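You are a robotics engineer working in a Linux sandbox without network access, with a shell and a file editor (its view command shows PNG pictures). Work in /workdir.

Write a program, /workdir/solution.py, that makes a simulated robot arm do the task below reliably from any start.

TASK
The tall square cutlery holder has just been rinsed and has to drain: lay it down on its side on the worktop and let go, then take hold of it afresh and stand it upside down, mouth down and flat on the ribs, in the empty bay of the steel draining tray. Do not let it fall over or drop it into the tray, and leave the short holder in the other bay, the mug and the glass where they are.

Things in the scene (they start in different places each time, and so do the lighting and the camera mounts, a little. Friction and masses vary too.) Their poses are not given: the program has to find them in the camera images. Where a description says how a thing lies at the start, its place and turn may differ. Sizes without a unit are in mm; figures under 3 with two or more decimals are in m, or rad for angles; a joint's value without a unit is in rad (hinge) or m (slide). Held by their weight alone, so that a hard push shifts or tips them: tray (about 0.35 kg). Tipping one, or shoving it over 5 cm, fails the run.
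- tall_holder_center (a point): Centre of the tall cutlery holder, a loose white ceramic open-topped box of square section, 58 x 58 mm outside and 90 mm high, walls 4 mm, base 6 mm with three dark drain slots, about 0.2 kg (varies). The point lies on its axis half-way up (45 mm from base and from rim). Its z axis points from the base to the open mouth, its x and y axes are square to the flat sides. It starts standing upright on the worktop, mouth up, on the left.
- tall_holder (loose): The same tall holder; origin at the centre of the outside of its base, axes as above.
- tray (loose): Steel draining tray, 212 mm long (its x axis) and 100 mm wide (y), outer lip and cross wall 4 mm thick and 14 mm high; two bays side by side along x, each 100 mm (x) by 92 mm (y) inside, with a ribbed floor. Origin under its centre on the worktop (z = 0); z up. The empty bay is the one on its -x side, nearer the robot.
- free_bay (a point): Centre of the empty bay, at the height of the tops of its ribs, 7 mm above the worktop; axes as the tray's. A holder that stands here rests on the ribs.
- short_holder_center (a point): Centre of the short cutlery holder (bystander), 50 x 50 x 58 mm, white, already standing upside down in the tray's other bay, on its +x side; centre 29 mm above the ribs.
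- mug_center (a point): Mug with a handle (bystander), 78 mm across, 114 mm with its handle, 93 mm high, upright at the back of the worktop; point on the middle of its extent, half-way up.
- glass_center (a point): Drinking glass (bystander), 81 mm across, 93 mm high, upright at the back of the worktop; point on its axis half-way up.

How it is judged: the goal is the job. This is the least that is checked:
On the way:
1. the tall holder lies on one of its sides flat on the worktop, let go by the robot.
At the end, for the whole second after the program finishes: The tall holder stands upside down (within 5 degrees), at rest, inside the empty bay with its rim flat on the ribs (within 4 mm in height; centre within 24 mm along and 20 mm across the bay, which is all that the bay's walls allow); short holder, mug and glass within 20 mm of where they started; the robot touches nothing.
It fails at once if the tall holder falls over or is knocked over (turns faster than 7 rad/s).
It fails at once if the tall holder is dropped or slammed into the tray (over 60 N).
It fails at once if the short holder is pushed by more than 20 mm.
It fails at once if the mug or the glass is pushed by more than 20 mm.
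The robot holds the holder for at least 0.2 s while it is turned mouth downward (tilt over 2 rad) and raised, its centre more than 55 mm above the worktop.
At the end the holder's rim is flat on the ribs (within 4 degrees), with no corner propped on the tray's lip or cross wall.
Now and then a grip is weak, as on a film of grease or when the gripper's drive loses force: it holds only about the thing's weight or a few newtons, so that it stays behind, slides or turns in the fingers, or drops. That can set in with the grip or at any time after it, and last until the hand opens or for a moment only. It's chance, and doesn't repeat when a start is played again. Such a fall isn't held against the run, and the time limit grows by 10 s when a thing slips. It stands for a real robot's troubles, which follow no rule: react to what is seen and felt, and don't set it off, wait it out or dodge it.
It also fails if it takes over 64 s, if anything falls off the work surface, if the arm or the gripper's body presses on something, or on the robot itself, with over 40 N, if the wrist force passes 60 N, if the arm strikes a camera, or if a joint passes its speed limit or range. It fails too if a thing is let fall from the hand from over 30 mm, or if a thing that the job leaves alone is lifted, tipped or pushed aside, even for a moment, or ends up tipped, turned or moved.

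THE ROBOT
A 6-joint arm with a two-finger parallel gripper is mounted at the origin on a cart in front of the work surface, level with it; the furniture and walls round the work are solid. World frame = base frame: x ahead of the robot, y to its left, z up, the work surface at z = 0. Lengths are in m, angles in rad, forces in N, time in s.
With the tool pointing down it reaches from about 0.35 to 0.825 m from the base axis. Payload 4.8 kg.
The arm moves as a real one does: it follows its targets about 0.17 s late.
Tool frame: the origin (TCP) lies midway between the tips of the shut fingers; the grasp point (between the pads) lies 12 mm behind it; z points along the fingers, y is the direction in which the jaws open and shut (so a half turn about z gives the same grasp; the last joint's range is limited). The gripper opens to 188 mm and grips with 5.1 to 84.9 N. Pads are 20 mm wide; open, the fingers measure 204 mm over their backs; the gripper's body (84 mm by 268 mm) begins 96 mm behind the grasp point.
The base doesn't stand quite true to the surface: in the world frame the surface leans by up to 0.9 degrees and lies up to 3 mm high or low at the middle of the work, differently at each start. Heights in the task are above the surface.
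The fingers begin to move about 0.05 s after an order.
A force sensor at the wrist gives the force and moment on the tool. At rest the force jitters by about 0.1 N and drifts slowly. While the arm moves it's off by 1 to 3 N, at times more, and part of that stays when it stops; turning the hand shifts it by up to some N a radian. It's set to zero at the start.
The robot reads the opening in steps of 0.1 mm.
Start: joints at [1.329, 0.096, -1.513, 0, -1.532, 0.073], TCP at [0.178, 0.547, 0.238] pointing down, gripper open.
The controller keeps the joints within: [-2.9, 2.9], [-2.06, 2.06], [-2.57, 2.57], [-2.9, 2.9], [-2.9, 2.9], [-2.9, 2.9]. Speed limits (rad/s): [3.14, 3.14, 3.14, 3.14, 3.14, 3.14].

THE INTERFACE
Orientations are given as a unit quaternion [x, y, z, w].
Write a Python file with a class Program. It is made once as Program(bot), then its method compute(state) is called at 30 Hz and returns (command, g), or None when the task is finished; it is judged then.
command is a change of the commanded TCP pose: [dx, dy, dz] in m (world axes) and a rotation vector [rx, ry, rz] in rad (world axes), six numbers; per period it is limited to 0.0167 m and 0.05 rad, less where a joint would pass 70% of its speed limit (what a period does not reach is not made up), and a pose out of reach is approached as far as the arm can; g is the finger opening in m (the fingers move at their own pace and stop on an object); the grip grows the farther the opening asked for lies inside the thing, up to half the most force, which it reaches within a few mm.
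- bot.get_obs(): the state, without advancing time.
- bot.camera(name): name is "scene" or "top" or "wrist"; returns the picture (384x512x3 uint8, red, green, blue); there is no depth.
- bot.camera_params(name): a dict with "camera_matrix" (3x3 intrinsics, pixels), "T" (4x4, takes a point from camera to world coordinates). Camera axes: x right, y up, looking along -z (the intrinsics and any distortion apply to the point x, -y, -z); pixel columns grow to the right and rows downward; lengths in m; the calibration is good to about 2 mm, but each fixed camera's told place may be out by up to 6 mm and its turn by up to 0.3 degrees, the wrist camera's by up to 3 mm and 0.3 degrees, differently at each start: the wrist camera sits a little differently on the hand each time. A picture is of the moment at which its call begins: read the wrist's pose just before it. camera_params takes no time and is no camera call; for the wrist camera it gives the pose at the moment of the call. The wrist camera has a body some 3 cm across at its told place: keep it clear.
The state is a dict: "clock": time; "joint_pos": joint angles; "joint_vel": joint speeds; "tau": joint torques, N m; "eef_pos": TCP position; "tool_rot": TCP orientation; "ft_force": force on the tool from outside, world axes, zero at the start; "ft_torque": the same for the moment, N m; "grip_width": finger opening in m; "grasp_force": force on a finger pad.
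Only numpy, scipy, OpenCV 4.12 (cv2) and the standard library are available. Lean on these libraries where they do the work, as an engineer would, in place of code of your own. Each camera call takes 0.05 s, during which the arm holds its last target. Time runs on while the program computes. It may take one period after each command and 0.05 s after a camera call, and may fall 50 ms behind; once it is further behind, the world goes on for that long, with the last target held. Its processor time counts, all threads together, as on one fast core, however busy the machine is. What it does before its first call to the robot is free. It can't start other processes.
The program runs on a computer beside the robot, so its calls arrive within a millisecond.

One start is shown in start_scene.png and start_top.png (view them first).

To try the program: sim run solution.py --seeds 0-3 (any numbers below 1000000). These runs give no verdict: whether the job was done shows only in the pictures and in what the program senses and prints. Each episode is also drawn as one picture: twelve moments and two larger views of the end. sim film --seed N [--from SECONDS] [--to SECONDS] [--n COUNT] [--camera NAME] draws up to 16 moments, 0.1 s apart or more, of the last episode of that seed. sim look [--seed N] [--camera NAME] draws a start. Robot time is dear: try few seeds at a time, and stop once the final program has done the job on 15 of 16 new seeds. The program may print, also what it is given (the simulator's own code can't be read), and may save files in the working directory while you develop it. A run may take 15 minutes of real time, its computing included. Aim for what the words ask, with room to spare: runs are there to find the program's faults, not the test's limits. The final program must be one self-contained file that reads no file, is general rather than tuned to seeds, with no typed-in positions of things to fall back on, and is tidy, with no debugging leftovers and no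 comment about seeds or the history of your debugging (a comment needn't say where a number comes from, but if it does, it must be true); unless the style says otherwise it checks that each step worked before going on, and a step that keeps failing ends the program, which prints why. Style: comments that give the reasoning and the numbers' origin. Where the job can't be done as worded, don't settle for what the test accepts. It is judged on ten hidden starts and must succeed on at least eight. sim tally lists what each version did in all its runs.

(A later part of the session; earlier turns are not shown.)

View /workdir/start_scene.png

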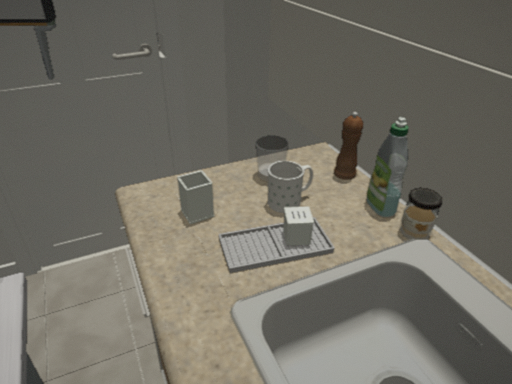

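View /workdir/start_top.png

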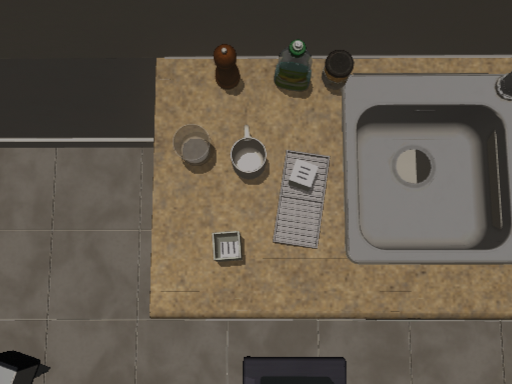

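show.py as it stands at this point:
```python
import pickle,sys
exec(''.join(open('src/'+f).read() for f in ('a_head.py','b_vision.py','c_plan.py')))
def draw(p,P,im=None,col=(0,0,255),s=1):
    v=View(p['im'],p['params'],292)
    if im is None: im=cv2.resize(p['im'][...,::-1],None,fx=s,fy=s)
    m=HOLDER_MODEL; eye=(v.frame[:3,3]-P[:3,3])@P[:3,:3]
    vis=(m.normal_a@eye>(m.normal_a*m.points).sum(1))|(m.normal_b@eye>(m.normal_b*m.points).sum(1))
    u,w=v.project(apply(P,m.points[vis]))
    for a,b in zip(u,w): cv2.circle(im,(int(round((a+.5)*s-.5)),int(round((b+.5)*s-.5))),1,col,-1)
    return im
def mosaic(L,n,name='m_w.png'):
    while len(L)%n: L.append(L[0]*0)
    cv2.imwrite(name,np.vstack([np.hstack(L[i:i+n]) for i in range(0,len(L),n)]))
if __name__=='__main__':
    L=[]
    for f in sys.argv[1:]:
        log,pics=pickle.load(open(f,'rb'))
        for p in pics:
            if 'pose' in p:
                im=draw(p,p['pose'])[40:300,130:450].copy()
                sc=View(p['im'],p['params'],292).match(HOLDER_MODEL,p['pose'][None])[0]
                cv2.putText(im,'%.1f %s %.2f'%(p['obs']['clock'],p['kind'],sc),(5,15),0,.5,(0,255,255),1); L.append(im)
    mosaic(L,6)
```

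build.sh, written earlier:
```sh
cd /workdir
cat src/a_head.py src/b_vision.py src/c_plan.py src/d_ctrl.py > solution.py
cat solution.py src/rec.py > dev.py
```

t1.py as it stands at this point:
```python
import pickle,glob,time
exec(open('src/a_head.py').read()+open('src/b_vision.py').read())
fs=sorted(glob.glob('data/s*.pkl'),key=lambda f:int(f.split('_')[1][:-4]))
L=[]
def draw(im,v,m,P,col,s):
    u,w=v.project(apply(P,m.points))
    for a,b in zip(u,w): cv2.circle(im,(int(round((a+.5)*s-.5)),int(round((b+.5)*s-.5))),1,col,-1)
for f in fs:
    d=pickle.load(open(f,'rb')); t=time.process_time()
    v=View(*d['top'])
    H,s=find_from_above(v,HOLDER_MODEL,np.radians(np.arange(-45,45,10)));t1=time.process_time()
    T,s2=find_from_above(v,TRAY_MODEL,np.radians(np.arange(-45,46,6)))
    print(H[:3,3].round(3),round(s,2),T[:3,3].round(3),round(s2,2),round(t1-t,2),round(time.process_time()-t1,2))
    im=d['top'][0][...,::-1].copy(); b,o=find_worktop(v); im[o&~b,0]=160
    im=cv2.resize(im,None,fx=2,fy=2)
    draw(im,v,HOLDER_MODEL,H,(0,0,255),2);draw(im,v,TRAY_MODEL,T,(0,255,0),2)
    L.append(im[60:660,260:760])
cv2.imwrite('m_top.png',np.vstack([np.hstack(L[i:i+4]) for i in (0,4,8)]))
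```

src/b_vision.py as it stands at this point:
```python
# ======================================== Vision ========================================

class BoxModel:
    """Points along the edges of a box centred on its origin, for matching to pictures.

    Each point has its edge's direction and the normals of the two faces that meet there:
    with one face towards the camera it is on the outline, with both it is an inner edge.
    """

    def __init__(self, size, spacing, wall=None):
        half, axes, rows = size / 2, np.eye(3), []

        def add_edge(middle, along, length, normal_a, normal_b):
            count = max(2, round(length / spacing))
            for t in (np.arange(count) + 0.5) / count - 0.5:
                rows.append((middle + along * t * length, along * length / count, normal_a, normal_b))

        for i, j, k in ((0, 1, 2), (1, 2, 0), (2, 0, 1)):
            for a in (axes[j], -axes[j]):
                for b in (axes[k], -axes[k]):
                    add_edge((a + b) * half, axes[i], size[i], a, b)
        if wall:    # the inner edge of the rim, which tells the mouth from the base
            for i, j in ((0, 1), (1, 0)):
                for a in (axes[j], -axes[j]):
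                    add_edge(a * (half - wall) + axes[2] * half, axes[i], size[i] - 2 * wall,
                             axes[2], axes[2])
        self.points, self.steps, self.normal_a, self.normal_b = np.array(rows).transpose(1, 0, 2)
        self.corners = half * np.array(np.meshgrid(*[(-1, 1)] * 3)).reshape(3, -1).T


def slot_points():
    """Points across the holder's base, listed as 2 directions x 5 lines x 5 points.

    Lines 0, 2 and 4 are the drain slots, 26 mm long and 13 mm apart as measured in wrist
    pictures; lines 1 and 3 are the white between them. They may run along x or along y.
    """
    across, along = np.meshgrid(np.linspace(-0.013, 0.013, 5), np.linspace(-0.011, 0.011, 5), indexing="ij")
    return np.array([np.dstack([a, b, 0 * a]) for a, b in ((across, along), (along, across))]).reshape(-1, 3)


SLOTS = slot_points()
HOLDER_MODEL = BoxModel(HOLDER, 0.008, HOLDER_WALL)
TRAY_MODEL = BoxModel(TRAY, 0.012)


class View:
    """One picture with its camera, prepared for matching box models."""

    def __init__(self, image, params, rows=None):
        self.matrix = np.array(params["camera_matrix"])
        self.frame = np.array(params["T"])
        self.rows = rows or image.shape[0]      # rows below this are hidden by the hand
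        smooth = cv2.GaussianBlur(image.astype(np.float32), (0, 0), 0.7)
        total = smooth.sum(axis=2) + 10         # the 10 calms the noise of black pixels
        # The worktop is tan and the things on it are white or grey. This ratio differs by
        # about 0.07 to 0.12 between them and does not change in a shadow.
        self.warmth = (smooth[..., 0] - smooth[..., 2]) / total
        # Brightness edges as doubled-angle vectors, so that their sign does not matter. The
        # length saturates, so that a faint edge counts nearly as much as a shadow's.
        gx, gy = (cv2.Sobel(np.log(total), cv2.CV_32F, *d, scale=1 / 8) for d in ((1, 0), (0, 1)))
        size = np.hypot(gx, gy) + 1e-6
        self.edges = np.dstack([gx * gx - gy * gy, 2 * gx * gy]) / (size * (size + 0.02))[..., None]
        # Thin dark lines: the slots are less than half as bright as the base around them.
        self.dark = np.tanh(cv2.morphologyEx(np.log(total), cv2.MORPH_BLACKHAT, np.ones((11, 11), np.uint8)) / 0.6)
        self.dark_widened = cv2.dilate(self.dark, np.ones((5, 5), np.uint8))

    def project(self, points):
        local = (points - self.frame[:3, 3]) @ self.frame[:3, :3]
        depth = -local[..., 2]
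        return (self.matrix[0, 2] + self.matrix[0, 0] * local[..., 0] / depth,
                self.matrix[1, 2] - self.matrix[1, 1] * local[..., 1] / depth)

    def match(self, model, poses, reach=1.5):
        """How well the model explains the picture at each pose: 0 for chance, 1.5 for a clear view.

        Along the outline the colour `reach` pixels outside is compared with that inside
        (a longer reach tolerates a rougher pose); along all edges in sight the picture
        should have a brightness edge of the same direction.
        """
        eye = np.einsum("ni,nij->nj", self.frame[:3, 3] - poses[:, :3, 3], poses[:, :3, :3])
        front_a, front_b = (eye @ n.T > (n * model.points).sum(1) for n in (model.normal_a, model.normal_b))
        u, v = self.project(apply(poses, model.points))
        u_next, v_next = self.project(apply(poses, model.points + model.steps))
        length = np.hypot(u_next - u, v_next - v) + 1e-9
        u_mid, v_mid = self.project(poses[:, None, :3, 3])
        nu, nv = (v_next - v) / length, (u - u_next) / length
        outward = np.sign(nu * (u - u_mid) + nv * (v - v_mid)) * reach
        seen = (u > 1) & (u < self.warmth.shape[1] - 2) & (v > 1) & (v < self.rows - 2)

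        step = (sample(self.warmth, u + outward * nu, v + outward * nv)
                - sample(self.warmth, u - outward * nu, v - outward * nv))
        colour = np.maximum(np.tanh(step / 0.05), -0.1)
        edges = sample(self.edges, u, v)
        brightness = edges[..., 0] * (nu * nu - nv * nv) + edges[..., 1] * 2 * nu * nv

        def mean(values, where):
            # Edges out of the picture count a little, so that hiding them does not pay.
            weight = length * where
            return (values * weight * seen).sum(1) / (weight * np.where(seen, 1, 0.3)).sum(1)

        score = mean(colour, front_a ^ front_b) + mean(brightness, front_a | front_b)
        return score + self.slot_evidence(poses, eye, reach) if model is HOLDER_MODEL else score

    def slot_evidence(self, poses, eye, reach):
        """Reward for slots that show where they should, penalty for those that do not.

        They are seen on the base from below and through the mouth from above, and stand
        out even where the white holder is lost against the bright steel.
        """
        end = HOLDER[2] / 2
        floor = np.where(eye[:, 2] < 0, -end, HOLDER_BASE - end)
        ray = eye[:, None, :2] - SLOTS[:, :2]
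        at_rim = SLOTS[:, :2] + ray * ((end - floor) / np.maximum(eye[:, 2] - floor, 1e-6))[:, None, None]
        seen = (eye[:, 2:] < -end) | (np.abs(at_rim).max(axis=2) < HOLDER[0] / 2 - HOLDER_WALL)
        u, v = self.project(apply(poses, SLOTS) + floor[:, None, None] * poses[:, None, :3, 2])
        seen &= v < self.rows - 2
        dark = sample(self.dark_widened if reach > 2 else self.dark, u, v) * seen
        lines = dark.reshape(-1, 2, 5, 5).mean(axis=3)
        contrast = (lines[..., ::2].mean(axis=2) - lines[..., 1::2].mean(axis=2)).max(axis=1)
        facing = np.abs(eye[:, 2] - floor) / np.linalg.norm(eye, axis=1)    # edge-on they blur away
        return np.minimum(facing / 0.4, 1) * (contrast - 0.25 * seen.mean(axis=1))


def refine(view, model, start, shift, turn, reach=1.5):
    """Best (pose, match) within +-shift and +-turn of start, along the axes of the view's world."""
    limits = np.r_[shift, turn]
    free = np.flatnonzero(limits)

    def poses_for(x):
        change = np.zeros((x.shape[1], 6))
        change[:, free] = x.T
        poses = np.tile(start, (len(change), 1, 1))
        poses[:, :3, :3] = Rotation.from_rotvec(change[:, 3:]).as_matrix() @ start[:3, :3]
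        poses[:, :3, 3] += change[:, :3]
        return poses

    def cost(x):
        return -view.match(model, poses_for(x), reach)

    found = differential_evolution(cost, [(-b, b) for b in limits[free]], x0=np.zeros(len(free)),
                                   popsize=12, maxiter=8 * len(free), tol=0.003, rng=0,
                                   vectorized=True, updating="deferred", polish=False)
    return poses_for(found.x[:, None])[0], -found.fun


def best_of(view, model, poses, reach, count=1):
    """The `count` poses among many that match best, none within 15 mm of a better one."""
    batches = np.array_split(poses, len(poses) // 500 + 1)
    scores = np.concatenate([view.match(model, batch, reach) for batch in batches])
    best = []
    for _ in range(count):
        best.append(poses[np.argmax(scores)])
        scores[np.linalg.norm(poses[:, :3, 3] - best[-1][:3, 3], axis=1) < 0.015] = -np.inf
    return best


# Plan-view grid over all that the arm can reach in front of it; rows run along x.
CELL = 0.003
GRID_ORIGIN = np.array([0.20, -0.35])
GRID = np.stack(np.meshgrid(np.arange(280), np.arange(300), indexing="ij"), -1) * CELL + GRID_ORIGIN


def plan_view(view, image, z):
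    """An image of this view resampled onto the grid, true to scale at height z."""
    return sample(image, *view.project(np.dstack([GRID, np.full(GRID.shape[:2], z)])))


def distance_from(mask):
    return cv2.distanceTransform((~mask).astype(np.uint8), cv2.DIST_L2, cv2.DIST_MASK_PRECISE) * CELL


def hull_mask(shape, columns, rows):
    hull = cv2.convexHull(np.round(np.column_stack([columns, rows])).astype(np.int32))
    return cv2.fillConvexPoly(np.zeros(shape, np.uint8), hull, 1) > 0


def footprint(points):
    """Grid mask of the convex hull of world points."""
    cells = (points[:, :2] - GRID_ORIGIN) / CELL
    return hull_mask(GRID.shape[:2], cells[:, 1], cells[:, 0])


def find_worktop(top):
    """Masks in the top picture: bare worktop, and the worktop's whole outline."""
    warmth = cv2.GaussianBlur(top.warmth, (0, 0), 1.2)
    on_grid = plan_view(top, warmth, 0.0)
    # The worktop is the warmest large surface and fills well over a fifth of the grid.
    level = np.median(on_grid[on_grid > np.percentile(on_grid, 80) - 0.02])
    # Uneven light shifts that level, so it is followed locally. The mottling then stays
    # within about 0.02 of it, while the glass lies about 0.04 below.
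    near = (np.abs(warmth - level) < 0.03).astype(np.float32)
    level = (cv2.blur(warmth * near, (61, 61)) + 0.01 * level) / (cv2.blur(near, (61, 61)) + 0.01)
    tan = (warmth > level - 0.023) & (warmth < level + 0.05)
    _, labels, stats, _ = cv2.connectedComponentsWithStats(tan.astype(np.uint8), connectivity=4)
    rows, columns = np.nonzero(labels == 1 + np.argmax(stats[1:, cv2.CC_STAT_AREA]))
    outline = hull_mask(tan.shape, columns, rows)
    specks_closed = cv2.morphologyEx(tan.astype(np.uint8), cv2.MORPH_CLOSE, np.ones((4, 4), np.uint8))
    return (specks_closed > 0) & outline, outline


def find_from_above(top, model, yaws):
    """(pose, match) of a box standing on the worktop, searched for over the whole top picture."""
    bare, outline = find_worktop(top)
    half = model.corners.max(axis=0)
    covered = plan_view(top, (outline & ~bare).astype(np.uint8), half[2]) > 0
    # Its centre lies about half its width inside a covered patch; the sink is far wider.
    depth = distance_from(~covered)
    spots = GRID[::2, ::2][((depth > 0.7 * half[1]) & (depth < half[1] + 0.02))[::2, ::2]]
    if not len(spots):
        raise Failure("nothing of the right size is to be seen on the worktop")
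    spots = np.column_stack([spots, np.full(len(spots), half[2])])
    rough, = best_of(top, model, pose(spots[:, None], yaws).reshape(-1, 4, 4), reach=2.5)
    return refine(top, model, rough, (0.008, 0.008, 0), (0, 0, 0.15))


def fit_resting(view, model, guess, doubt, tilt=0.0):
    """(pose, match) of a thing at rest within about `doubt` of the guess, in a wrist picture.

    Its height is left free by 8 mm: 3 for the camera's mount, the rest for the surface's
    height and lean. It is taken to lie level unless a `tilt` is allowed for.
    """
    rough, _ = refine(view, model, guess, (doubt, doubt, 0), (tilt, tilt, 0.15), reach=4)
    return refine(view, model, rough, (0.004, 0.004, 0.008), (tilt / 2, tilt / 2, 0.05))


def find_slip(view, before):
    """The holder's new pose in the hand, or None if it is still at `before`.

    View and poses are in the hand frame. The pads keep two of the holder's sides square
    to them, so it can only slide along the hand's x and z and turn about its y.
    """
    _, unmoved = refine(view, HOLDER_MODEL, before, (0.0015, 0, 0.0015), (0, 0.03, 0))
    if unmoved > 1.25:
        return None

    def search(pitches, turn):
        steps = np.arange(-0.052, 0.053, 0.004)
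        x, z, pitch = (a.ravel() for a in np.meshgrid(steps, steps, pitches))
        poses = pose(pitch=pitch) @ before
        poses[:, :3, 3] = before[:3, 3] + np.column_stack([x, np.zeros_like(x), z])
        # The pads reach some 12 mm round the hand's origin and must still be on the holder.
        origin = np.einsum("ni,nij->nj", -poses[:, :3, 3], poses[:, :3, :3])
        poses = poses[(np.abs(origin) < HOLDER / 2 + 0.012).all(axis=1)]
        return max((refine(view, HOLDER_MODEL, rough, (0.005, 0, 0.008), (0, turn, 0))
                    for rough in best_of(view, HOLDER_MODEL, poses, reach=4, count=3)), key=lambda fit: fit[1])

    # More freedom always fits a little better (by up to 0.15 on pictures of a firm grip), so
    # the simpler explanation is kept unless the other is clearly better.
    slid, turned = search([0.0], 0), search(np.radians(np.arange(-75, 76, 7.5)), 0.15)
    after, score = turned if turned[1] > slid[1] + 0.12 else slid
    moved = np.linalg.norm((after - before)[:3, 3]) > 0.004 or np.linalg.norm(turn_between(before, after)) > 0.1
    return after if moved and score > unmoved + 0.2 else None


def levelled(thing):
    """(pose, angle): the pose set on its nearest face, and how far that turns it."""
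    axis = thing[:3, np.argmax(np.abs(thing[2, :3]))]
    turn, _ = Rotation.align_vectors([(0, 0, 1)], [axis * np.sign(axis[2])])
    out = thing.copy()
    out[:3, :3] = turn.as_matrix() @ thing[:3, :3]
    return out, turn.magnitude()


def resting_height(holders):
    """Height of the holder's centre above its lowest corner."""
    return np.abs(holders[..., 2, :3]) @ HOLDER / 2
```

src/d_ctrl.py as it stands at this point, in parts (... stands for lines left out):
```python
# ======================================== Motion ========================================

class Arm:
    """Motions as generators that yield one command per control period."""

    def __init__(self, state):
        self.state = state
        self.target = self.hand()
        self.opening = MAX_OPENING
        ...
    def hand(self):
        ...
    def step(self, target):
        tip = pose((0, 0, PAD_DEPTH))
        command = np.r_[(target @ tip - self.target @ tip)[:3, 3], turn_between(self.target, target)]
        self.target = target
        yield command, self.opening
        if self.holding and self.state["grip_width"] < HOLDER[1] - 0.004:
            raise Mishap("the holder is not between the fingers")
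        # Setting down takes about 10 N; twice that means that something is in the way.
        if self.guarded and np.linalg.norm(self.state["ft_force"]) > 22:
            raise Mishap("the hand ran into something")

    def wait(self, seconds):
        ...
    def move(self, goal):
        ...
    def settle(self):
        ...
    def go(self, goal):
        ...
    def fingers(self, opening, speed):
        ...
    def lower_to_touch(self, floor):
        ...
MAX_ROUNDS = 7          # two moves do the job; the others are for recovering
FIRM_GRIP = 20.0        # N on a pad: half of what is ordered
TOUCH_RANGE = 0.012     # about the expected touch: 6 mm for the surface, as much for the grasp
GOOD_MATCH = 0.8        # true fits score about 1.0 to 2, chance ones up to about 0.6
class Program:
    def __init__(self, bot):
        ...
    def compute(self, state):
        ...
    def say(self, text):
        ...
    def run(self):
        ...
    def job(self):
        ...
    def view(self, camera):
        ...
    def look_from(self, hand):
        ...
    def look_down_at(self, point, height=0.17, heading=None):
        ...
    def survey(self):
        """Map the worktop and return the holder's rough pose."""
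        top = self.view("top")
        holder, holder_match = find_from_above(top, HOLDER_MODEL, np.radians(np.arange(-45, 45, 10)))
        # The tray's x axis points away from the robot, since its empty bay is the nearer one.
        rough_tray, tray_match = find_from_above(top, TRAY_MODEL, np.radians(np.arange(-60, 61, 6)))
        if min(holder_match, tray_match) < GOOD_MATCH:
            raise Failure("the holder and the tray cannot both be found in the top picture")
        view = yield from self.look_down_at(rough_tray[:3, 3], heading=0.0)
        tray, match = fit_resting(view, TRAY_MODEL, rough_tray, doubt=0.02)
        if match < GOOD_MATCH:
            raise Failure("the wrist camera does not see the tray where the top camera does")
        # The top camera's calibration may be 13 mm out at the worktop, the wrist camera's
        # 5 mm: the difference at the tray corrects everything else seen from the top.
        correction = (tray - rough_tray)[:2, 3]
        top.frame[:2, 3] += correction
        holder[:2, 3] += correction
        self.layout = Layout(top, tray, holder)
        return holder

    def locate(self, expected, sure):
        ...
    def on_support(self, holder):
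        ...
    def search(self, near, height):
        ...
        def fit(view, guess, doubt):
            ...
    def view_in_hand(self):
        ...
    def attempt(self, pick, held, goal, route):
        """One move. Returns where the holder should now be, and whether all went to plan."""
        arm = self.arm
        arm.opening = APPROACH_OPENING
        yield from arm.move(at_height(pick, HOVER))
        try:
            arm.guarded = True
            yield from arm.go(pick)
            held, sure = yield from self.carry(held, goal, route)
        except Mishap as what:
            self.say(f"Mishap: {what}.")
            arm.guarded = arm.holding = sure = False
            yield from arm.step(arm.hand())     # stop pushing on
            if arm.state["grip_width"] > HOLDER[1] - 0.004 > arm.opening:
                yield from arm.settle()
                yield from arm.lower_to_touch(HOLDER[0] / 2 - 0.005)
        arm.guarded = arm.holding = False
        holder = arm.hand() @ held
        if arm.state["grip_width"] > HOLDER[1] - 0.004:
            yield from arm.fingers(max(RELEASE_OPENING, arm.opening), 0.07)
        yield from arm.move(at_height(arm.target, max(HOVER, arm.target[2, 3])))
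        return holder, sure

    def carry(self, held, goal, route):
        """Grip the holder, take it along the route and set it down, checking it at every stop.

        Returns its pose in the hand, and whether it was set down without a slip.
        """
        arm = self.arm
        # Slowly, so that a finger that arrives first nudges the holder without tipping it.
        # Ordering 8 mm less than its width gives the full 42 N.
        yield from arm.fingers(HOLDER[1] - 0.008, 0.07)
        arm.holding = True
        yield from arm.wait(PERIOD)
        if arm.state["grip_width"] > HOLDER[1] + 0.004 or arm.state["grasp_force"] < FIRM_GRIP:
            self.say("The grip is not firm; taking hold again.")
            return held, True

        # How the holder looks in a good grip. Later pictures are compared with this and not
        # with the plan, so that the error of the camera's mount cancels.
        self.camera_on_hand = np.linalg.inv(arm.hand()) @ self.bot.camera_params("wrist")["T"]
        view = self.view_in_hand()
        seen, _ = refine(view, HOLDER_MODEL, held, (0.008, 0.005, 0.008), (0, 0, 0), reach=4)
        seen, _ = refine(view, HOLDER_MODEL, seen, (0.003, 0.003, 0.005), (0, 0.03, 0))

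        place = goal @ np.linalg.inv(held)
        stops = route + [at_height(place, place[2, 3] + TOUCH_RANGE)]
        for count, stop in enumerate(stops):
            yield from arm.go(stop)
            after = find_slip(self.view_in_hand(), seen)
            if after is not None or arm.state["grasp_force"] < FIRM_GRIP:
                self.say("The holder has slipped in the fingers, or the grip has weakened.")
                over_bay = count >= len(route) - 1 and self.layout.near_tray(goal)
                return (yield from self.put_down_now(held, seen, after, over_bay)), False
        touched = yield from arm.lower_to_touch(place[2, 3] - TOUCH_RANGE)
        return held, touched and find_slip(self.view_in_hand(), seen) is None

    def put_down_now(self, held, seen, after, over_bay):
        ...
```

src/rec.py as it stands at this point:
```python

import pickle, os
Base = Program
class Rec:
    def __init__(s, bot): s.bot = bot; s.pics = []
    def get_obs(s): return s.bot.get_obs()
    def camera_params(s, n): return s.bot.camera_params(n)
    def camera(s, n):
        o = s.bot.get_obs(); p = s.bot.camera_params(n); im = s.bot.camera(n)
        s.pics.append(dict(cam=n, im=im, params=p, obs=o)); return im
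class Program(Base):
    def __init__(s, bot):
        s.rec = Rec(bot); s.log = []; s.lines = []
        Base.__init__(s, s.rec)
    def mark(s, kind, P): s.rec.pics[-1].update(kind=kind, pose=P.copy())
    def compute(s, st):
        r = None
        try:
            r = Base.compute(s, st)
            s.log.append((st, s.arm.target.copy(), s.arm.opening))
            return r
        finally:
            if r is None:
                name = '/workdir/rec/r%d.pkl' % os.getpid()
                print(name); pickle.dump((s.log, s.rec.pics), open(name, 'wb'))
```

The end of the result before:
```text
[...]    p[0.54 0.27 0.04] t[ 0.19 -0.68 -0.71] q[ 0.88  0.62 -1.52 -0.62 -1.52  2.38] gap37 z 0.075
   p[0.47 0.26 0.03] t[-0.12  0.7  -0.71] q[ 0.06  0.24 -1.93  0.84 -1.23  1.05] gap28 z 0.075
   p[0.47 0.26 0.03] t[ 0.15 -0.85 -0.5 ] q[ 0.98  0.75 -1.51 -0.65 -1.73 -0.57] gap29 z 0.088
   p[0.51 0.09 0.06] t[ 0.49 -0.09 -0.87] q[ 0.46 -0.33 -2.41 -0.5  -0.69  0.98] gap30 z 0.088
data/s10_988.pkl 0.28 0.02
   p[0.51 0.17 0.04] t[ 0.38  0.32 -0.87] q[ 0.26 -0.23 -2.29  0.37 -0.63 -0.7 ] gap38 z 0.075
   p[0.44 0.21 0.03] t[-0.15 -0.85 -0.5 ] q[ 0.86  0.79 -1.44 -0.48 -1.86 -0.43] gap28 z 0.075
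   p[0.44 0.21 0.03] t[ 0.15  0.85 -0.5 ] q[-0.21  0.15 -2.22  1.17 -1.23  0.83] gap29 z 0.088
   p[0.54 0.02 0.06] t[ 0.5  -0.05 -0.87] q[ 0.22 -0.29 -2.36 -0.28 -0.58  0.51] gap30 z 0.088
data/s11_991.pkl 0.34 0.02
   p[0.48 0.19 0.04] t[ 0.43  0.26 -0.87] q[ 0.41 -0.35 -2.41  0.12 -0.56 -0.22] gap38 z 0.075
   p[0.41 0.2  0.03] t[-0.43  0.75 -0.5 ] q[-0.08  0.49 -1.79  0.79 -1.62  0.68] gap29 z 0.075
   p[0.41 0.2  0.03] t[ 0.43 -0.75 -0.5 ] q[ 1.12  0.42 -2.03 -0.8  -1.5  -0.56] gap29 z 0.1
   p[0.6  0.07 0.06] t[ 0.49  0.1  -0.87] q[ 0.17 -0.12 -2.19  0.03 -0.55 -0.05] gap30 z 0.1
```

```bash
cd /workdir; python3 - <<'E'
s=open('src/b_vision.py').read()
s=s.replace("    if unmoved > 1.25:\n","    if unmoved > 1.4:       # too good a match to be improved on\n")
open('src/b_vision.py','w').write(s)
s=open('src/d_ctrl.py').read()
old=s[s.index("        # Slowly, so that a finger"):s.index("        # How the holder looks")]
s=s.replace(old,'''        yield from self.grip()

''')
s=s.replace('''    def carry(self, held''','''    def grip(self):
        """Shut the fingers on the holder, taking hold anew if the grip does not feel firm."""
        arm = self.arm
        for _ in range(3):
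            # Slowly, so that a finger that arrives first nudges the holder without tipping it.
            # Ordering 8 mm less than its width gives the full 42 N.
            yield from arm.fingers(HOLDER[1] - 0.008, 0.07)
            if arm.state["grip_width"] < EMPTY_WIDTH:
                raise Mishap("the fingers shut on nothing")
            if arm.state["grip_width"] < HOLDER[1] + 0.004 and arm.state["grasp_force"] > FIRM_GRIP:
                arm.holding = True
                return
            self.say("The grip is not firm.")
            yield from arm.fingers(RELEASE_OPENING, 0.07)
        raise Mishap("no firm grip could be had")

    def carry(self, held''')
s=s.replace("HOLDER[1] - 0.004","EMPTY_WIDTH")
s=s.replace('''class Arm:''','''EMPTY_WIDTH = HOLDER[1] - 0.004     # fingers closer than this cannot have the holder between them


class Arm:''',1)
open('src/d_ctrl.py','w').write(s)
E
cat > src/rec.py <<'E'

import pickle, os
Base = Program
FAULT = None
class Rec:
    def __init__(s, bot): s.bot = bot; s.pics = []
    def get_obs(s): return s.bot.get_obs()
    def camera_params(s, n): return s.bot.camera_params(n)
    def camera(s, n):
        o = s.bot.get_obs(); p = s.bot.camera_params(n); im = s.bot.camera(n)
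        s.pics.append(dict(cam=n, im=im, params=p, obs=o)); return im
_fit = fit_resting
def fit_resting(view, model, guess, doubt, tilt=0.0):
    h, m = _fit(view, model, guess, doubt, tilt)
    print('      fit %.2f d' % m, ((h - guess)[:3, 3] * 1e3).round(1), np.degrees(turn_between(guess, h)).round(1), 'at', h[:3,3].round(3), 'axis', h[:3,2].round(2))
    return h, m
_slip = find_slip
def find_slip(view, before):
    a = _slip(view, before)
    if a is not None: print('      slip', ((a - before)[:3, 3] * 1e3).round(1), np.degrees(turn_between(before, a)).round(1))
    return a
_touch = Arm.lower_to_touch
def touch(s, floor):
    r = yield from _touch(s, floor)
    print('      touch', r, round((s.hand()[2, 3] - floor - TOUCH_RANGE) * 1e3, 1), 't %.1f' % s.state['clock']); return r
Arm.lower_to_touch = touch
class Program(Base):
    def __init__(s, bot):
        s.rec = Rec(bot); s.log = []; s.leg = 0; s.was = False; s.n = 0
        Base.__init__(s, s.rec)
    def locate(s, e, sure):
        h = yield from Base.locate(s, e, sure)
        s.rec.pics[-1].update(kind='look', pose=h.copy())
        if h[2,2]<-.9: print('      bay margin %.1f' % (1e3*s.layout.bay_margin(h)))
        return h
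    def compute(s, st):
        r = None
        try:
            r = Base.compute(s, st)
            s.log.append((st, s.arm.target.copy(), s.arm.opening))
            if s.arm.holding and not s.was: s.leg += 1; s.t0 = st['clock']
            s.was = s.arm.holding
            if FAULT and r is not None and s.arm.holding and s.leg == FAULT[0] and st['clock'] - s.t0 >= FAULT[1] and s.n < FAULT[2]:
                if not s.n: print('      INDUCED at %.1f' % st['clock'], st['eef_pos'].round(3))
                s.n += 1; r = (r[0], FAULT[3])
            return r
        finally:
            if r is None:
                name = '/workdir/rec/r%d.pkl' % os.getpid()
                print(name); pickle.dump((s.log, s.rec.pics), open(name, 'wb'))
E
sh build.sh; sim run dev.py --seeds 1-4
```

```text
seed 1: ran (36.83 s, 3.04 s of it while the program computed)
  peaks (forces smoothed over 0.04 s; joint_speed as a share of its limit): {'wrist_N': 10.66, 'joint_speed': 0.56}
  printed:
          fit 1.16 d [ 5.4 -7.8 -2.2] [0.  0.  0.8] at [0.595 0.061 0.005] axis [0. 0. 1.]
          fit 1.65 d [-3.5  3.3 -0.9] [0.  0.  0.6] at [0.59  0.249 0.044] axis [0. 0. 1.]
          touch True 5.1 t 15.2
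          fit 1.43 d [ 2.   2.4 -4.1] [ 0. -0.  1.] at [0.472 0.254 0.03 ] axis [ 0.18 -0.98 -0.  ]
    [18.4 s] The holder lies on its side on the worktop.
          touch True 5.1 t 32.9
          fit 1.11 d [-4.3  0.4 -3.1] [ 0.  -0.   1.3] at [0.542 0.045 0.052] axis [-0. -0. -1.]
          bay margin 16.0
    [35.4 s] Done: the holder stands upside down in the bay.
    /workdir/rec/r1543.pkl
seed 2: ran (38.03 s, 2.75 s of it while the program computed)
  peaks (forces smoothed over 0.04 s; joint_speed as a share of its limit): {'wrist_N': 6.03, 'joint_speed': 0.55}
  printed:
          fit 1.47 d [-5.9 -0.8 -4.9] [0.  0.  0.9] at [0.557 0.009 0.002] axis [0. 0. 1.]
          fit 1.91 d [-1.7 -2.2 -4.3] [0.  0.  0.1] at [0.418 0.142 0.041] axis [0. 0. 1.]
          touch True -1.1 t 16.4
          fit 1.42 d [-1.7  2.1  1. ] [-0.   0.   0.1] at [0.469 0.193 0.029] axis [ 0.17 -0.98  0.  ]
    [19.6 s] The holder lies on its side on the worktop.
          touch True 4.1 t 34.1
          fit 1.17 d [-5.5 -1.4  3.4] [-0.   0.   0.2] at [0.498 0.008 0.055] axis [ 0. -0. -1.]
          bay margin 13.8
    [36.5 s] Done: the holder stands upside down in the bay.
    /workdir/rec/r1545.pkl
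seed 3: ran (35.52 s, 2.17 s of it while the program computed)
  peaks (forces smoothed over 0.04 s; joint_speed as a share of its limit): {'wrist_N': 7.75, 'joint_speed': 0.46}
  printed:
          fit 1.09 d [ 1.1  6.2 -6.7] [0.  0.  0.4] at [ 0.496 -0.014  0.   ] axis [0. 0. 1.]
          fit 1.57 d [-2.4 -1.1 -2.9] [ 0.   0.  -1.1] at [0.598 0.221 0.042] axis [0. 0. 1.]
          touch True -2.4 t 16.3
          fit 1.39 d [-1.5 -3.1 -2.2] [ 0.  -0.   0.4] at [0.468 0.217 0.024] axis [0.17 0.99 0.  ]
    [19.4 s] The holder lies on its side on the worktop.
          touch True 3.2 t 31.1
          fit 1.36 d [-4.8 -0.7  0.7] [-0.  -0.   0.6] at [ 0.436 -0.018  0.049] axis [-0. -0. -1.]
          bay margin 12.5
    [34.2 s] Done: the holder stands upside down in the bay.
    /workdir/rec/r1546.pkl
seed 4: ran (38.08 s, 3.62 s of it while the program computed)
  peaks (forces smoothed over 0.04 s; joint_speed as a share of its limit): {'wrist_N': 6.82, 'joint_speed': 0.54}
  printed:
          fit 1.24 d [ 3.3 -0.  -5.1] [0.  0.  1.1] at [0.537 0.097 0.002] axis [0. 0. 1.]
          fit 1.77 d [ 1.4 -0.9 -3.3] [0.  0.  0.2] at [0.474 0.321 0.042] axis [0. 0. 1.]
          touch True 4.9 t 14.9
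          fit 1.51 d [ 3.7 -2.4 -6.6] [-0.   0.   0.8] at [0.473 0.247 0.027] axis [ 0.78 -0.63  0.  ]
    [17.7 s] The holder lies on its side on the worktop.
          touch True 7.7 t 34.0
          fit 1.14 d [-4.9 -0.1 -4.1] [ 0.  -0.   0.1] at [0.48  0.096 0.051] axis [ 0.  0. -1.]
          bay margin 16.0
    [36.7 s] Done: the holder stands upside down in the bay.
    /workdir/rec/r1550.pkl
seed 1 drawn, picture: /workdir/pics/film_24_1.png
seed 2 drawn, picture: /workdir/pics/film_24_2.png
seed 3 drawn, picture: /workdir/pics/film_24_3.png
seed 4 drawn, picture: /workdir/pics/film_24_4.png
4 run
```

```bash
cd /workdir; python3 - <<'E'
s=open('src/d_ctrl.py').read()
s=s.replace("        # The top camera's calibration may","        tray[2, 3] = TRAY[2] / 2      # one picture shows its height less well than it is known\n        # The top camera's calibration may")
open('src/d_ctrl.py','w').write(s)
E
cat > fault.sh <<'E'
cd /workdir; sed "s/^FAULT = None/FAULT = ($2)/" dev.py > fault_$1.py; sim run fault_$1.py --seeds $3
E
sh build.sh; python3 - <<'E'
import pickle,numpy as np
log,pics=pickle.load(open('/workdir/rec/r1545.pkl','rb'))
print([round(p['obs']['clock'],1) for p in pics])
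E
sh fault.sh A "1,0.0,25,0.061" 5; sh fault.sh C "2,2.4,30,0.075" 6; sh fault.sh E "2,4.0,3,0.0595" 9
```

```text
[0.0, 3.4, 4.8, 9.0, 9.8, 11.1, 13.8, 14.8, 16.4, 19.6, 25.2, 26.0, 31.2, 32.5, 33.2, 34.1, 36.5]
seed 5: ran (50.28 s, 2.97 s of it while the program computed)
  peaks (forces smoothed over 0.04 s; joint_speed as a share of its limit): {'wrist_N': 8.94, 'joint_speed': 0.55}
  printed:
          fit 1.19 d [ 6.1 -1.1 -8. ] [0.  0.  0.3] at [ 0.513  0.093 -0.001] axis [0. 0. 1.]
          fit 1.91 d [-3.7  0.1 -3. ] [0.  0.  0.5] at [0.507 0.213 0.042] axis [0. 0. 1.]
    [ 8.1 s] The grip is not firm.
    [ 9.3 s] The grip is not firm.
          INDUCED at 10.5 [0.51  0.204 0.031]
          slip [-29.7   0.   22.6] [0. 0. 0.]
    [11.2 s] The holder has slipped in the fingers, or the grip has weakened.
          touch True -0.4 t 12.2
          fit 1.77 d [-0.8 -1.5 -4.6] [ 0.   0.  -1.9] at [0.505 0.213 0.04 ] axis [0. 0. 1.]
          fit 0.53 d [ 2.7  1.7 -7.5] [0.  0.  2.1] at [0.653 0.354 0.037] axis [0. 0. 1.]
          fit 1.27 d [-0.5  3.6 -4.7] [-0.  -0.  -1.4] at [0.505 0.212 0.04 ] axis [ 0.  0. -1.]
          fit 0.38 d [-0.5 -0.9  0.3] [-0.  0.  2.] at [0.511 0.189 0.045] axis [ 0.  0. -1.]
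          fit 0.92 d [2.7 1.4 5.2] [-0.  -0.  -2.5] at [0.503 0.227 0.034] axis [-0.3   0.95  0.  ]
          fit 0.82 d [-2.5  3.5  1.1] [-0.   0.  -2.9] at [0.491 0.212 0.03 ] axis [0.96 0.29 0.  ]
          fit 1.58 d [4.8 1.3 0.8] [ 0.   0.  -0.4] at [0.51  0.214 0.041] axis [0. 0. 1.]
          fit 1.27 d [4.6 2.2 1. ] [ 0.   0.  -1.1] at [0.51  0.214 0.041] axis [ 0.  0. -1.]
          fit 0.58 d [12.8 -0.6 -4. ] [0.  0.  1.1] at [0.515 0.227 0.03 ] axis [-0.32  0.95  0.  ]
          fit 0.58 d [13.  -0.6 -4.5] [0.  0.  1.1] at [0.516 0.227 0.03 ] axis [ 0.32 -0.95 -0.  ]
          touch True -1.2 t 30.7
          fit 1.63 d [ 0.2 -3.  -2.1] [-0.   0.   0.3] at [0.501 0.247 0.026] axis [ 0.18 -0.98  0.  ]
    [33.6 s] The holder lies on its side on the worktop.
          touch True -3.3 t 46.6
          fit 1.16 d [ 1.7  0.1 -1.4] [ 0.  -0.   0.2] at [0.461 0.1   0.047] axis [ 0. -0. -1.]
          bay margin 10.5
    [48.9 s] Done: the holder stands upside down in the bay.
    /workdir/rec/r1638.pkl
seed 5 drawn, picture: /workdir/pics/film_25_5.png
1 run
seed 6: ran (47.13 s, 3.71 s of it while the program computed)
  peaks (forces smoothed over 0.04 s; joint_speed as a share of its limit): {'wrist_N': 9.02, 'joint_speed': 0.51}
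  printed:
          fit 1.41 d [-3.4  3.7  2.1] [0.  0.  0.3] at [ 0.531 -0.008  0.009] axis [0. 0. 1.]
          fit 1.93 d [ 2.5 -2.9  1.7] [ 0.   0.  -0.1] at [0.56  0.21  0.047] axis [0. 0. 1.]
          touch True 5.2 t 14.3
          fit 1.53 d [ 0.9 -2.6 -1.4] [-0.  -0.   1.1] at [0.47  0.218 0.033] axis [ 0.51 -0.86 -0.  ]
    [17.6 s] The holder lies on its side on the worktop.
          INDUCED at 25.7 [0.469 0.214 0.078]
    [26.9 s] Mishap: the holder is not between the fingers.
          fit 0.65 d [0.7 4.  5. ] [-0.2 -0.3  7.2] at [0.495 0.056 0.05 ] axis [-0.01  0.    1.  ]
          fit 0.57 d [-2.6  0.4 -8. ] [ 0.   0.  -0.3] at [0.467 0.244 0.037] axis [0. 0. 1.]
          fit 0.64 d [ 0.6 -1.1 -8. ] [-0.   0.   0.1] at [0.459 0.219 0.037] axis [ 0.  0. -1.]
          fit 0.59 d [-2.6 -0.2 -7.9] [0.  0.  0.6] at [0.467 0.244 0.037] axis [ 0.  0. -1.]
          fit 1.49 d [-0.7  0.2  4.8] [-0. -0.  0.] at [0.463 0.232 0.034] axis [0.34 0.94 0.  ]
          fit 0.90 d [-0.6  1.6  3.8] [-0.  -0.   0.5] at [0.457 0.216 0.033] axis [0.33 0.94 0.  ]
          fit 1.38 d [ 0.3 -0.5  0. ] [-0.  -0.   0.3] at [0.464 0.232 0.034] axis [0.34 0.94 0.  ]
          fit 1.52 d [ 0.5 -0.4 -0.1] [-0.  -0.   0.4] at [0.464 0.232 0.034] axis [-0.34 -0.94 -0.  ]
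          fit 1.38 d [ 6.2 16.   1.8] [ 0.   0.  -0.1] at [0.464 0.232 0.035] axis [0.34 0.94 0.  ]
          fit 1.52 d [ 6.2 15.9  2. ] [ 0.   0.  -0.3] at [0.464 0.231 0.035] axis [-0.34 -0.94 -0.  ]
          fit 0.13 d [12.8  9.2 -1.2] [ 7.1 15.3 -3.7] at [0.507 0.065 0.049] axis [ 0.25 -0.13  0.96]
          touch True 2.6 t 43.2
          fit 1.16 d [-5.7 -2.5  1.8] [-0.  -0.   1.6] at [ 0.473 -0.007  0.056] axis [-0.  0. -1.]
          bay margin 7.2
    [45.8 s] Done: the holder stands upside down in the bay.
    /workdir/rec/r1662.pkl
seed 6 drawn, picture: /workdir/pics/film_26_6.png
1 run
seed 9: ran (52.09 s, 5.03 s of it while the program computed)
  peaks (forces smoothed over 0.04 s; joint_speed as a share of its limit): {'wrist_N': 8.59, 'joint_speed': 0.55}
  printed:
          fit 1.30 d [-8.3 -5.1 -1.4] [0.  0.  0.3] at [0.554 0.078 0.006] axis [0. 0. 1.]
          fit 1.76 d [ 1.2  1.  -3. ] [ 0.   0.  -0.5] at [0.529 0.265 0.042] axis [0. 0. 1.]
          touch True -0.9 t 15.4
          fit 1.49 d [-0.6 -0.3  1.2] [ 0. -0.  1.] at [0.469 0.251 0.029] axis [ 0.19 -0.98 -0.  ]
    [18.6 s] The holder lies on its side on the worktop.
          INDUCED at 28.1 [0.471 0.251 0.079]
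          slip [-5.3  0.  29.9] [0. 0. 0.]
    [29.9 s] The holder has slipped in the fingers, or the grip has weakened.
          touch True 0.0 t 31.1
          fit 1.19 d [ 2.4 -1.5  5.5] [0.  0.  0.2] at [0.478 0.255 0.051] axis [0. 0. 1.]
          fit 0.87 d [-1.8 -2.6 -3.3] [-1.5  3.  -1.2] at [0.486 0.115 0.052] axis [0.05 0.03 1.  ]
          fit 1.87 d [ 2.7 -1.4  3. ] [0.  0.  0.4] at [0.479 0.255 0.048] axis [ 0.  0. -1.]
          fit 0.88 d [-0.9 -0.2  1.8] [-2.6  3.1 -1.2] at [0.487 0.118 0.057] axis [-0.06 -0.04 -1.  ]
          fit 0.70 d [-0.1 -1.9  0.5] [ 0.  -0.   0.3] at [0.464 0.254 0.03 ] axis [-0.99  0.17  0.  ]
          fit 0.90 d [-3.  -4.3 -6.8] [ 0.6  2.3 -0.7] at [0.485 0.114 0.033] axis [0.19 0.98 0.  ]
          fit 1.36 d [-1.6  1.6 -3. ] [ 0.   0.  -0.5] at [0.477 0.256 0.045] axis [ 0.  0. -1.]
          fit 1.08 d [-1.4  0.4 -4.1] [ 0.   0.  -0.4] at [0.477 0.255 0.046] axis [0. 0. 1.]
          fit 0.49 d [-1.2 -8.6 -1.7] [10.8  3.5 -1. ] at [0.484 0.105 0.031] axis [0.21 0.96 0.17]
          fit 0.51 d [ 0.  11.3 -3.2] [15.5 -0.6  1.8] at [0.485 0.125 0.03 ] axis [-0.15 -0.95 -0.27]
          bay margin -143.0
    [41.0 s] The grip is not firm.
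    [42.2 s] The grip is not firm.
          touch True 0.5 t 48.3
          fit 1.03 d [-0.2 -1.3 -1.6] [0.  0.  0.2] at [0.501 0.087 0.051] axis [ 0.  0. -1.]
          bay margin 16.2
    [50.7 s] Done: the holder stands upside down in the bay.
    /workdir/rec/r1684.pkl
seed 9 drawn, picture: /workdir/pics/film_27_9.png
1 run
```

```bash
cd /workdir; python3 - <<'E'
import pickle,numpy as np
np.set_printoptions(precision=2,suppress=True,linewidth=200)
for f,a,b in (('1638',7.6,10.6),('1684',40.6,41.3)):
  log,_=pickle.load(open('/workdir/rec/r%s.pkl'%f,'rb'))
  for st,t,g in log:
    if a<st['clock']<b: print('%.2f'%st['clock'],st['ft_force'],round(st['grasp_force'],1),round(g,4),round(st['grip_width'],4))
E
python3 - <<'E'
import sys; sys.path.insert(0,'/workdir')
from show import *
L=[]
for f in ('1638','1662','1684'):
    log,pics=pickle.load(open('/workdir/rec/r%s.pkl'%f,'rb'))
    for p in pics:
        if 'pose' in p: L.append(draw(p,p['pose'])[:300,60:460])
mosaic(L,4,'/workdir/m_w.png')
E
```

View /workdir/m_w.png

```text
7.63 [ 0.12 -0.3  -1.56] 0.0 0.0643 0.0724
7.67 [-0.   -0.2  -1.66] 0.0 0.062 0.07
7.70 [ 0.15 -0.4  -1.62] 0.0 0.0597 0.0677
7.73 [ 0.16 -0.2  -1.66] 0.0 0.0573 0.0653
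7.77 [ 0.15 -0.3  -1.6 ] 0.0 0.055 0.063
7.80 [ 0.02 -0.22 -1.49] 0.0 0.0527 0.0606
7.83 [-1.34 -0.81 -1.46] 0.2 0.0503 0.0583
7.87 [-0.34 -0.61 -1.46] 42.4 0.05 0.0578
7.90 [ 0.22 -0.61 -1.98] 42.4 0.05 0.0578
7.93 [ 0.23 -0.62 -1.72] 42.4 0.05 0.0578
7.97 [ 0.05 -0.38 -1.78] 42.4 0.05 0.0578
8.00 [ 0.26 -0.62 -1.78] 42.4 0.05 0.0578
8.03 [ 0.13 -0.34 -1.89] 42.4 0.05 0.0578
8.07 [ 0.3  -0.56 -1.67] 16.1 0.05 0.0579
8.10 [ 0.28 -0.46 -1.65] 12.0 0.0523 0.0579
8.13 [ 0.19 -0.41 -1.64] 11.2 0.0547 0.0579
8.17 [ 0.   -0.56 -1.55] 42.5 0.057 0.0578
8.20 [-0.01 -0.48 -1.59] 42.4 0.0593 0.0578
8.23 [ 0.15 -0.54 -1.67] 39.7 0.0617 0.0578
8.27 [ 0.16 -0.41 -1.62] 0.0 0.064 0.0582
8.30 [ 0.11 -0.32 -1.44] 0.0 0.0663 0.0594
8.33 [ 0.14 -0.2  -1.49] 0.0 0.0687 0.0613
8.37 [ 0.19 -0.37 -1.58] 0.0 0.071 0.0632
8.40 [ 0.21 -0.29 -1.69] 0.0 0.0733 0.0654
8.43 [ 0.21 -0.29 -1.44] 0.0 0.0757 0.0677
8.47 [ 0.25 -0.25 -1.55] 0.0 0.076 0.07
8.50 [ 0.2  -0.29 -1.55] 0.0 0.076 0.0724
8.53 [ 0.17 -0.24 -1.58] 0.0 0.076 0.0742
8.57 [ 0.32 -0.39 -1.53] 0.0 0.076 0.0751
8.60 [ 0.22 -0.17 -1.56] 0.0 0.076 0.0755
8.63 [ 0.27 -0.27 -1.64] 0.0 0.076 0.0758
8.67 [ 0.37 -0.29 -1.55] 0.0 0.076 0.0759
8.70 [ 0.38 -0.27 -1.54] 0.0 0.0737 0.0759
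8.73 [ 0.22 -0.28 -1.61] 0.0 0.0713 0.076
8.77 [ 0.36 -0.19 -1.58] 0.0 0.069 0.0753
8.80 [ 0.24 -0.15 -1.62] 0.0 0.0667 0.0738
8.83 [ 0.37 -0.22 -1.43] 0.0 0.0643 0.072
8.87 [ 0.3  -0.45 -1.3 ] 0.0 0.062 0.0698
8.90 [ 0.3  -0.35 -1.41] 0.0 0.0597 0.0676
8.93 [ 0.06 -0.47 -1.47] 0.0 0.0573 0.0653
8.97 [ 0.23 -0.36 -1.45] 0.0 0.055 0.063
9.00 [ 0.23 -0.44 -1.5 ] 0.0 0.0527 0.0606
9.03 [ 0.2  -0.42 -1.61] 0.0 0.0503 0.0583
9.07 [ 0.03 -0.63 -1.58] 42.4 0.05 0.0578
9.10 [-0.12 -0.54 -1.42] 42.5 0.05 0.0578
9.13 [-0.02 -0.31 -1.38] 42.4 0.05 0.0578
9.17 [-0.01 -0.37 -1.35] 42.4 0.05 0.0578
9.20 [ 0.07 -0.46 -1.43] 42.5 0.05 0.0578
9.23 [-0.09 -0.42 -1.36] 42.4 0.05 0.0578
9.27 [ 0.19 -0.32 -1.36] 18.4 0.05 0.0579
9.30 [ 0.19 -0.44 -1.37] 14.8 0.0523 0.0579
9.33 [ 0.2  -0.42 -1.38] 14.0 0.0547 0.0579
9.37 [ 0.06 -0.32 -1.36] 42.5 0.057 0.0578
9.40 [ 0.13 -0.44 -1.42] 42.4 0.0593 0.0578
9.43 [ 0.09 -0.41 -1.45] 39.7 0.0617 0.0578
9.47 [ 0.23 -0.22 -1.48] 0.0 0.064 0.0582
9.50 [ 0.21 -0.44 -1.39] 0.0 0.0663 0.0594
9.53 [ 0.16 -0.35 -1.34] 0.0 0.0687 0.0613
9.57 [ 0.21 -0.32 -1.38] 0.0 0.071 0.0632
9.60 [ 0.34 -0.48 -1.27] 0.0 0.0733 0.0654
9.63 [ 0.26 -0.36 -1.31] 0.0 0.0757 0.0677
9.67 [ 0.31 -0.38 -1.22] 0.0 0.076 0.07
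9.70 [ 0.28 -0.33 -1.41] 0.0 0.076 0.0724
9.73 [ 0.33 -0.32 -1.27] 0.0 0.076 0.0742
9.77 [ 0.28 -0.36 -1.31] 0.0 0.076 0.0751
9.80 [ 0.3  -0.37 -1.33] 0.0 0.076 0.0755
9.83 [ 0.21 -0.36 -1.25] 0.0 0.076 0.0758
9.87 [ 0.29 -0.2  -1.21] 0.0 0.076 0.0759
9.90 [ 0.25 -0.17 -1.28] 0.0 0.0737 0.0759
9.93 [ 0.3  -0.34 -1.39] 0.0 0.0713 0.076
9.97 [ 0.3  -0.4  -1.42] 0.0 0.069 0.0753
10.00 [ 0.28 -0.28 -1.33] 0.0 0.0667 0.0738
10.03 [ 0.27 -0.37 -1.37] 0.0 0.0643 0.072
10.07 [ 0.35 -0.31 -1.33] 0.0 0.062 0.0698
10.10 [ 0.32 -0.23 -1.35] 0.0 0.0597 0.0676
10.13 [ 0.43 -0.26 -1.35] 0.0 0.0573 0.0653
10.17 [ 0.31 -0.35 -1.45] 0.0 0.055 0.063
10.20 [ 0.36 -0.34 -1.52] 0.0 0.0527 0.0606
10.23 [ 0.47 -0.35 -1.45] 0.0 0.0503 0.0583
10.27 [ 0.16 -0.34 -1.49] 42.5 0.05 0.0578
10.30 [ 0.07 -0.33 -1.42] 42.4 0.05 0.0578
10.33 [ 0.13 -0.33 -1.32] 42.5 0.05 0.0578
10.37 [ 0.21 -0.37 -1.43] 42.4 0.05 0.0578
10.40 [ 0.08 -0.29 -1.35] 42.4 0.05 0.0578
10.43 [ 0.17 -0.28 -1.39] 42.5 0.05 0.0578
10.47 [ 0.16 -0.31 -1.35] 42.4 0.05 0.0578
10.50 [ 0.15 -0.16 -1.26] 42.4 0.05 0.0578
10.58 [ 0.12 -0.37 -1.33] 42.4 0.05 0.0578
40.62 [-0.73 -0.54 -1.61] 0.0 0.062 0.07
40.65 [-0.68 -0.71 -1.72] 0.0 0.0597 0.0677
40.68 [-0.63 -0.67 -1.68] 0.0 0.0573 0.0653
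40.72 [-0.71 -0.61 -1.87] 0.0 0.055 0.063
40.75 [-0.6  -0.63 -1.72] 0.0 0.0527 0.0606
40.78 [-0.45  0.01 -1.72] 0.1 0.0503 0.0583
40.82 [-0.55 -0.4  -1.92] 42.4 0.05 0.0578
40.85 [-0.57 -0.5  -1.48] 42.4 0.05 0.0578
40.88 [-0.72 -0.55 -1.74] 42.4 0.05 0.0578
40.92 [-0.42 -0.46 -1.68] 42.4 0.05 0.0578
40.95 [-0.52 -0.6  -1.62] 42.4 0.05 0.0578
40.98 [-0.75 -0.55 -1.67] 23.5 0.05 0.0579
41.02 [-0.8  -0.41 -1.61] 18.6 0.05 0.0579
41.05 [-0.81 -0.63 -1.54] 17.5 0.0523 0.0579
41.08 [-0.66 -0.59 -1.55] 17.3 0.0547 0.0579
41.12 [-0.58 -0.81 -1.64] 42.4 0.057 0.0578
41.15 [-0.74 -0.61 -1.63] 42.4 0.0593 0.0578
41.18 [-0.6  -0.53 -1.64] 39.7 0.0617 0.0578
41.22 [-0.67 -0.47 -1.7 ] 0.0 0.064 0.0582
41.25 [-0.85 -0.76 -1.84] 0.0 0.0663 0.0594
41.28 [-0.81 -0.84 -1.88] 0.0 0.0687 0.0613
```

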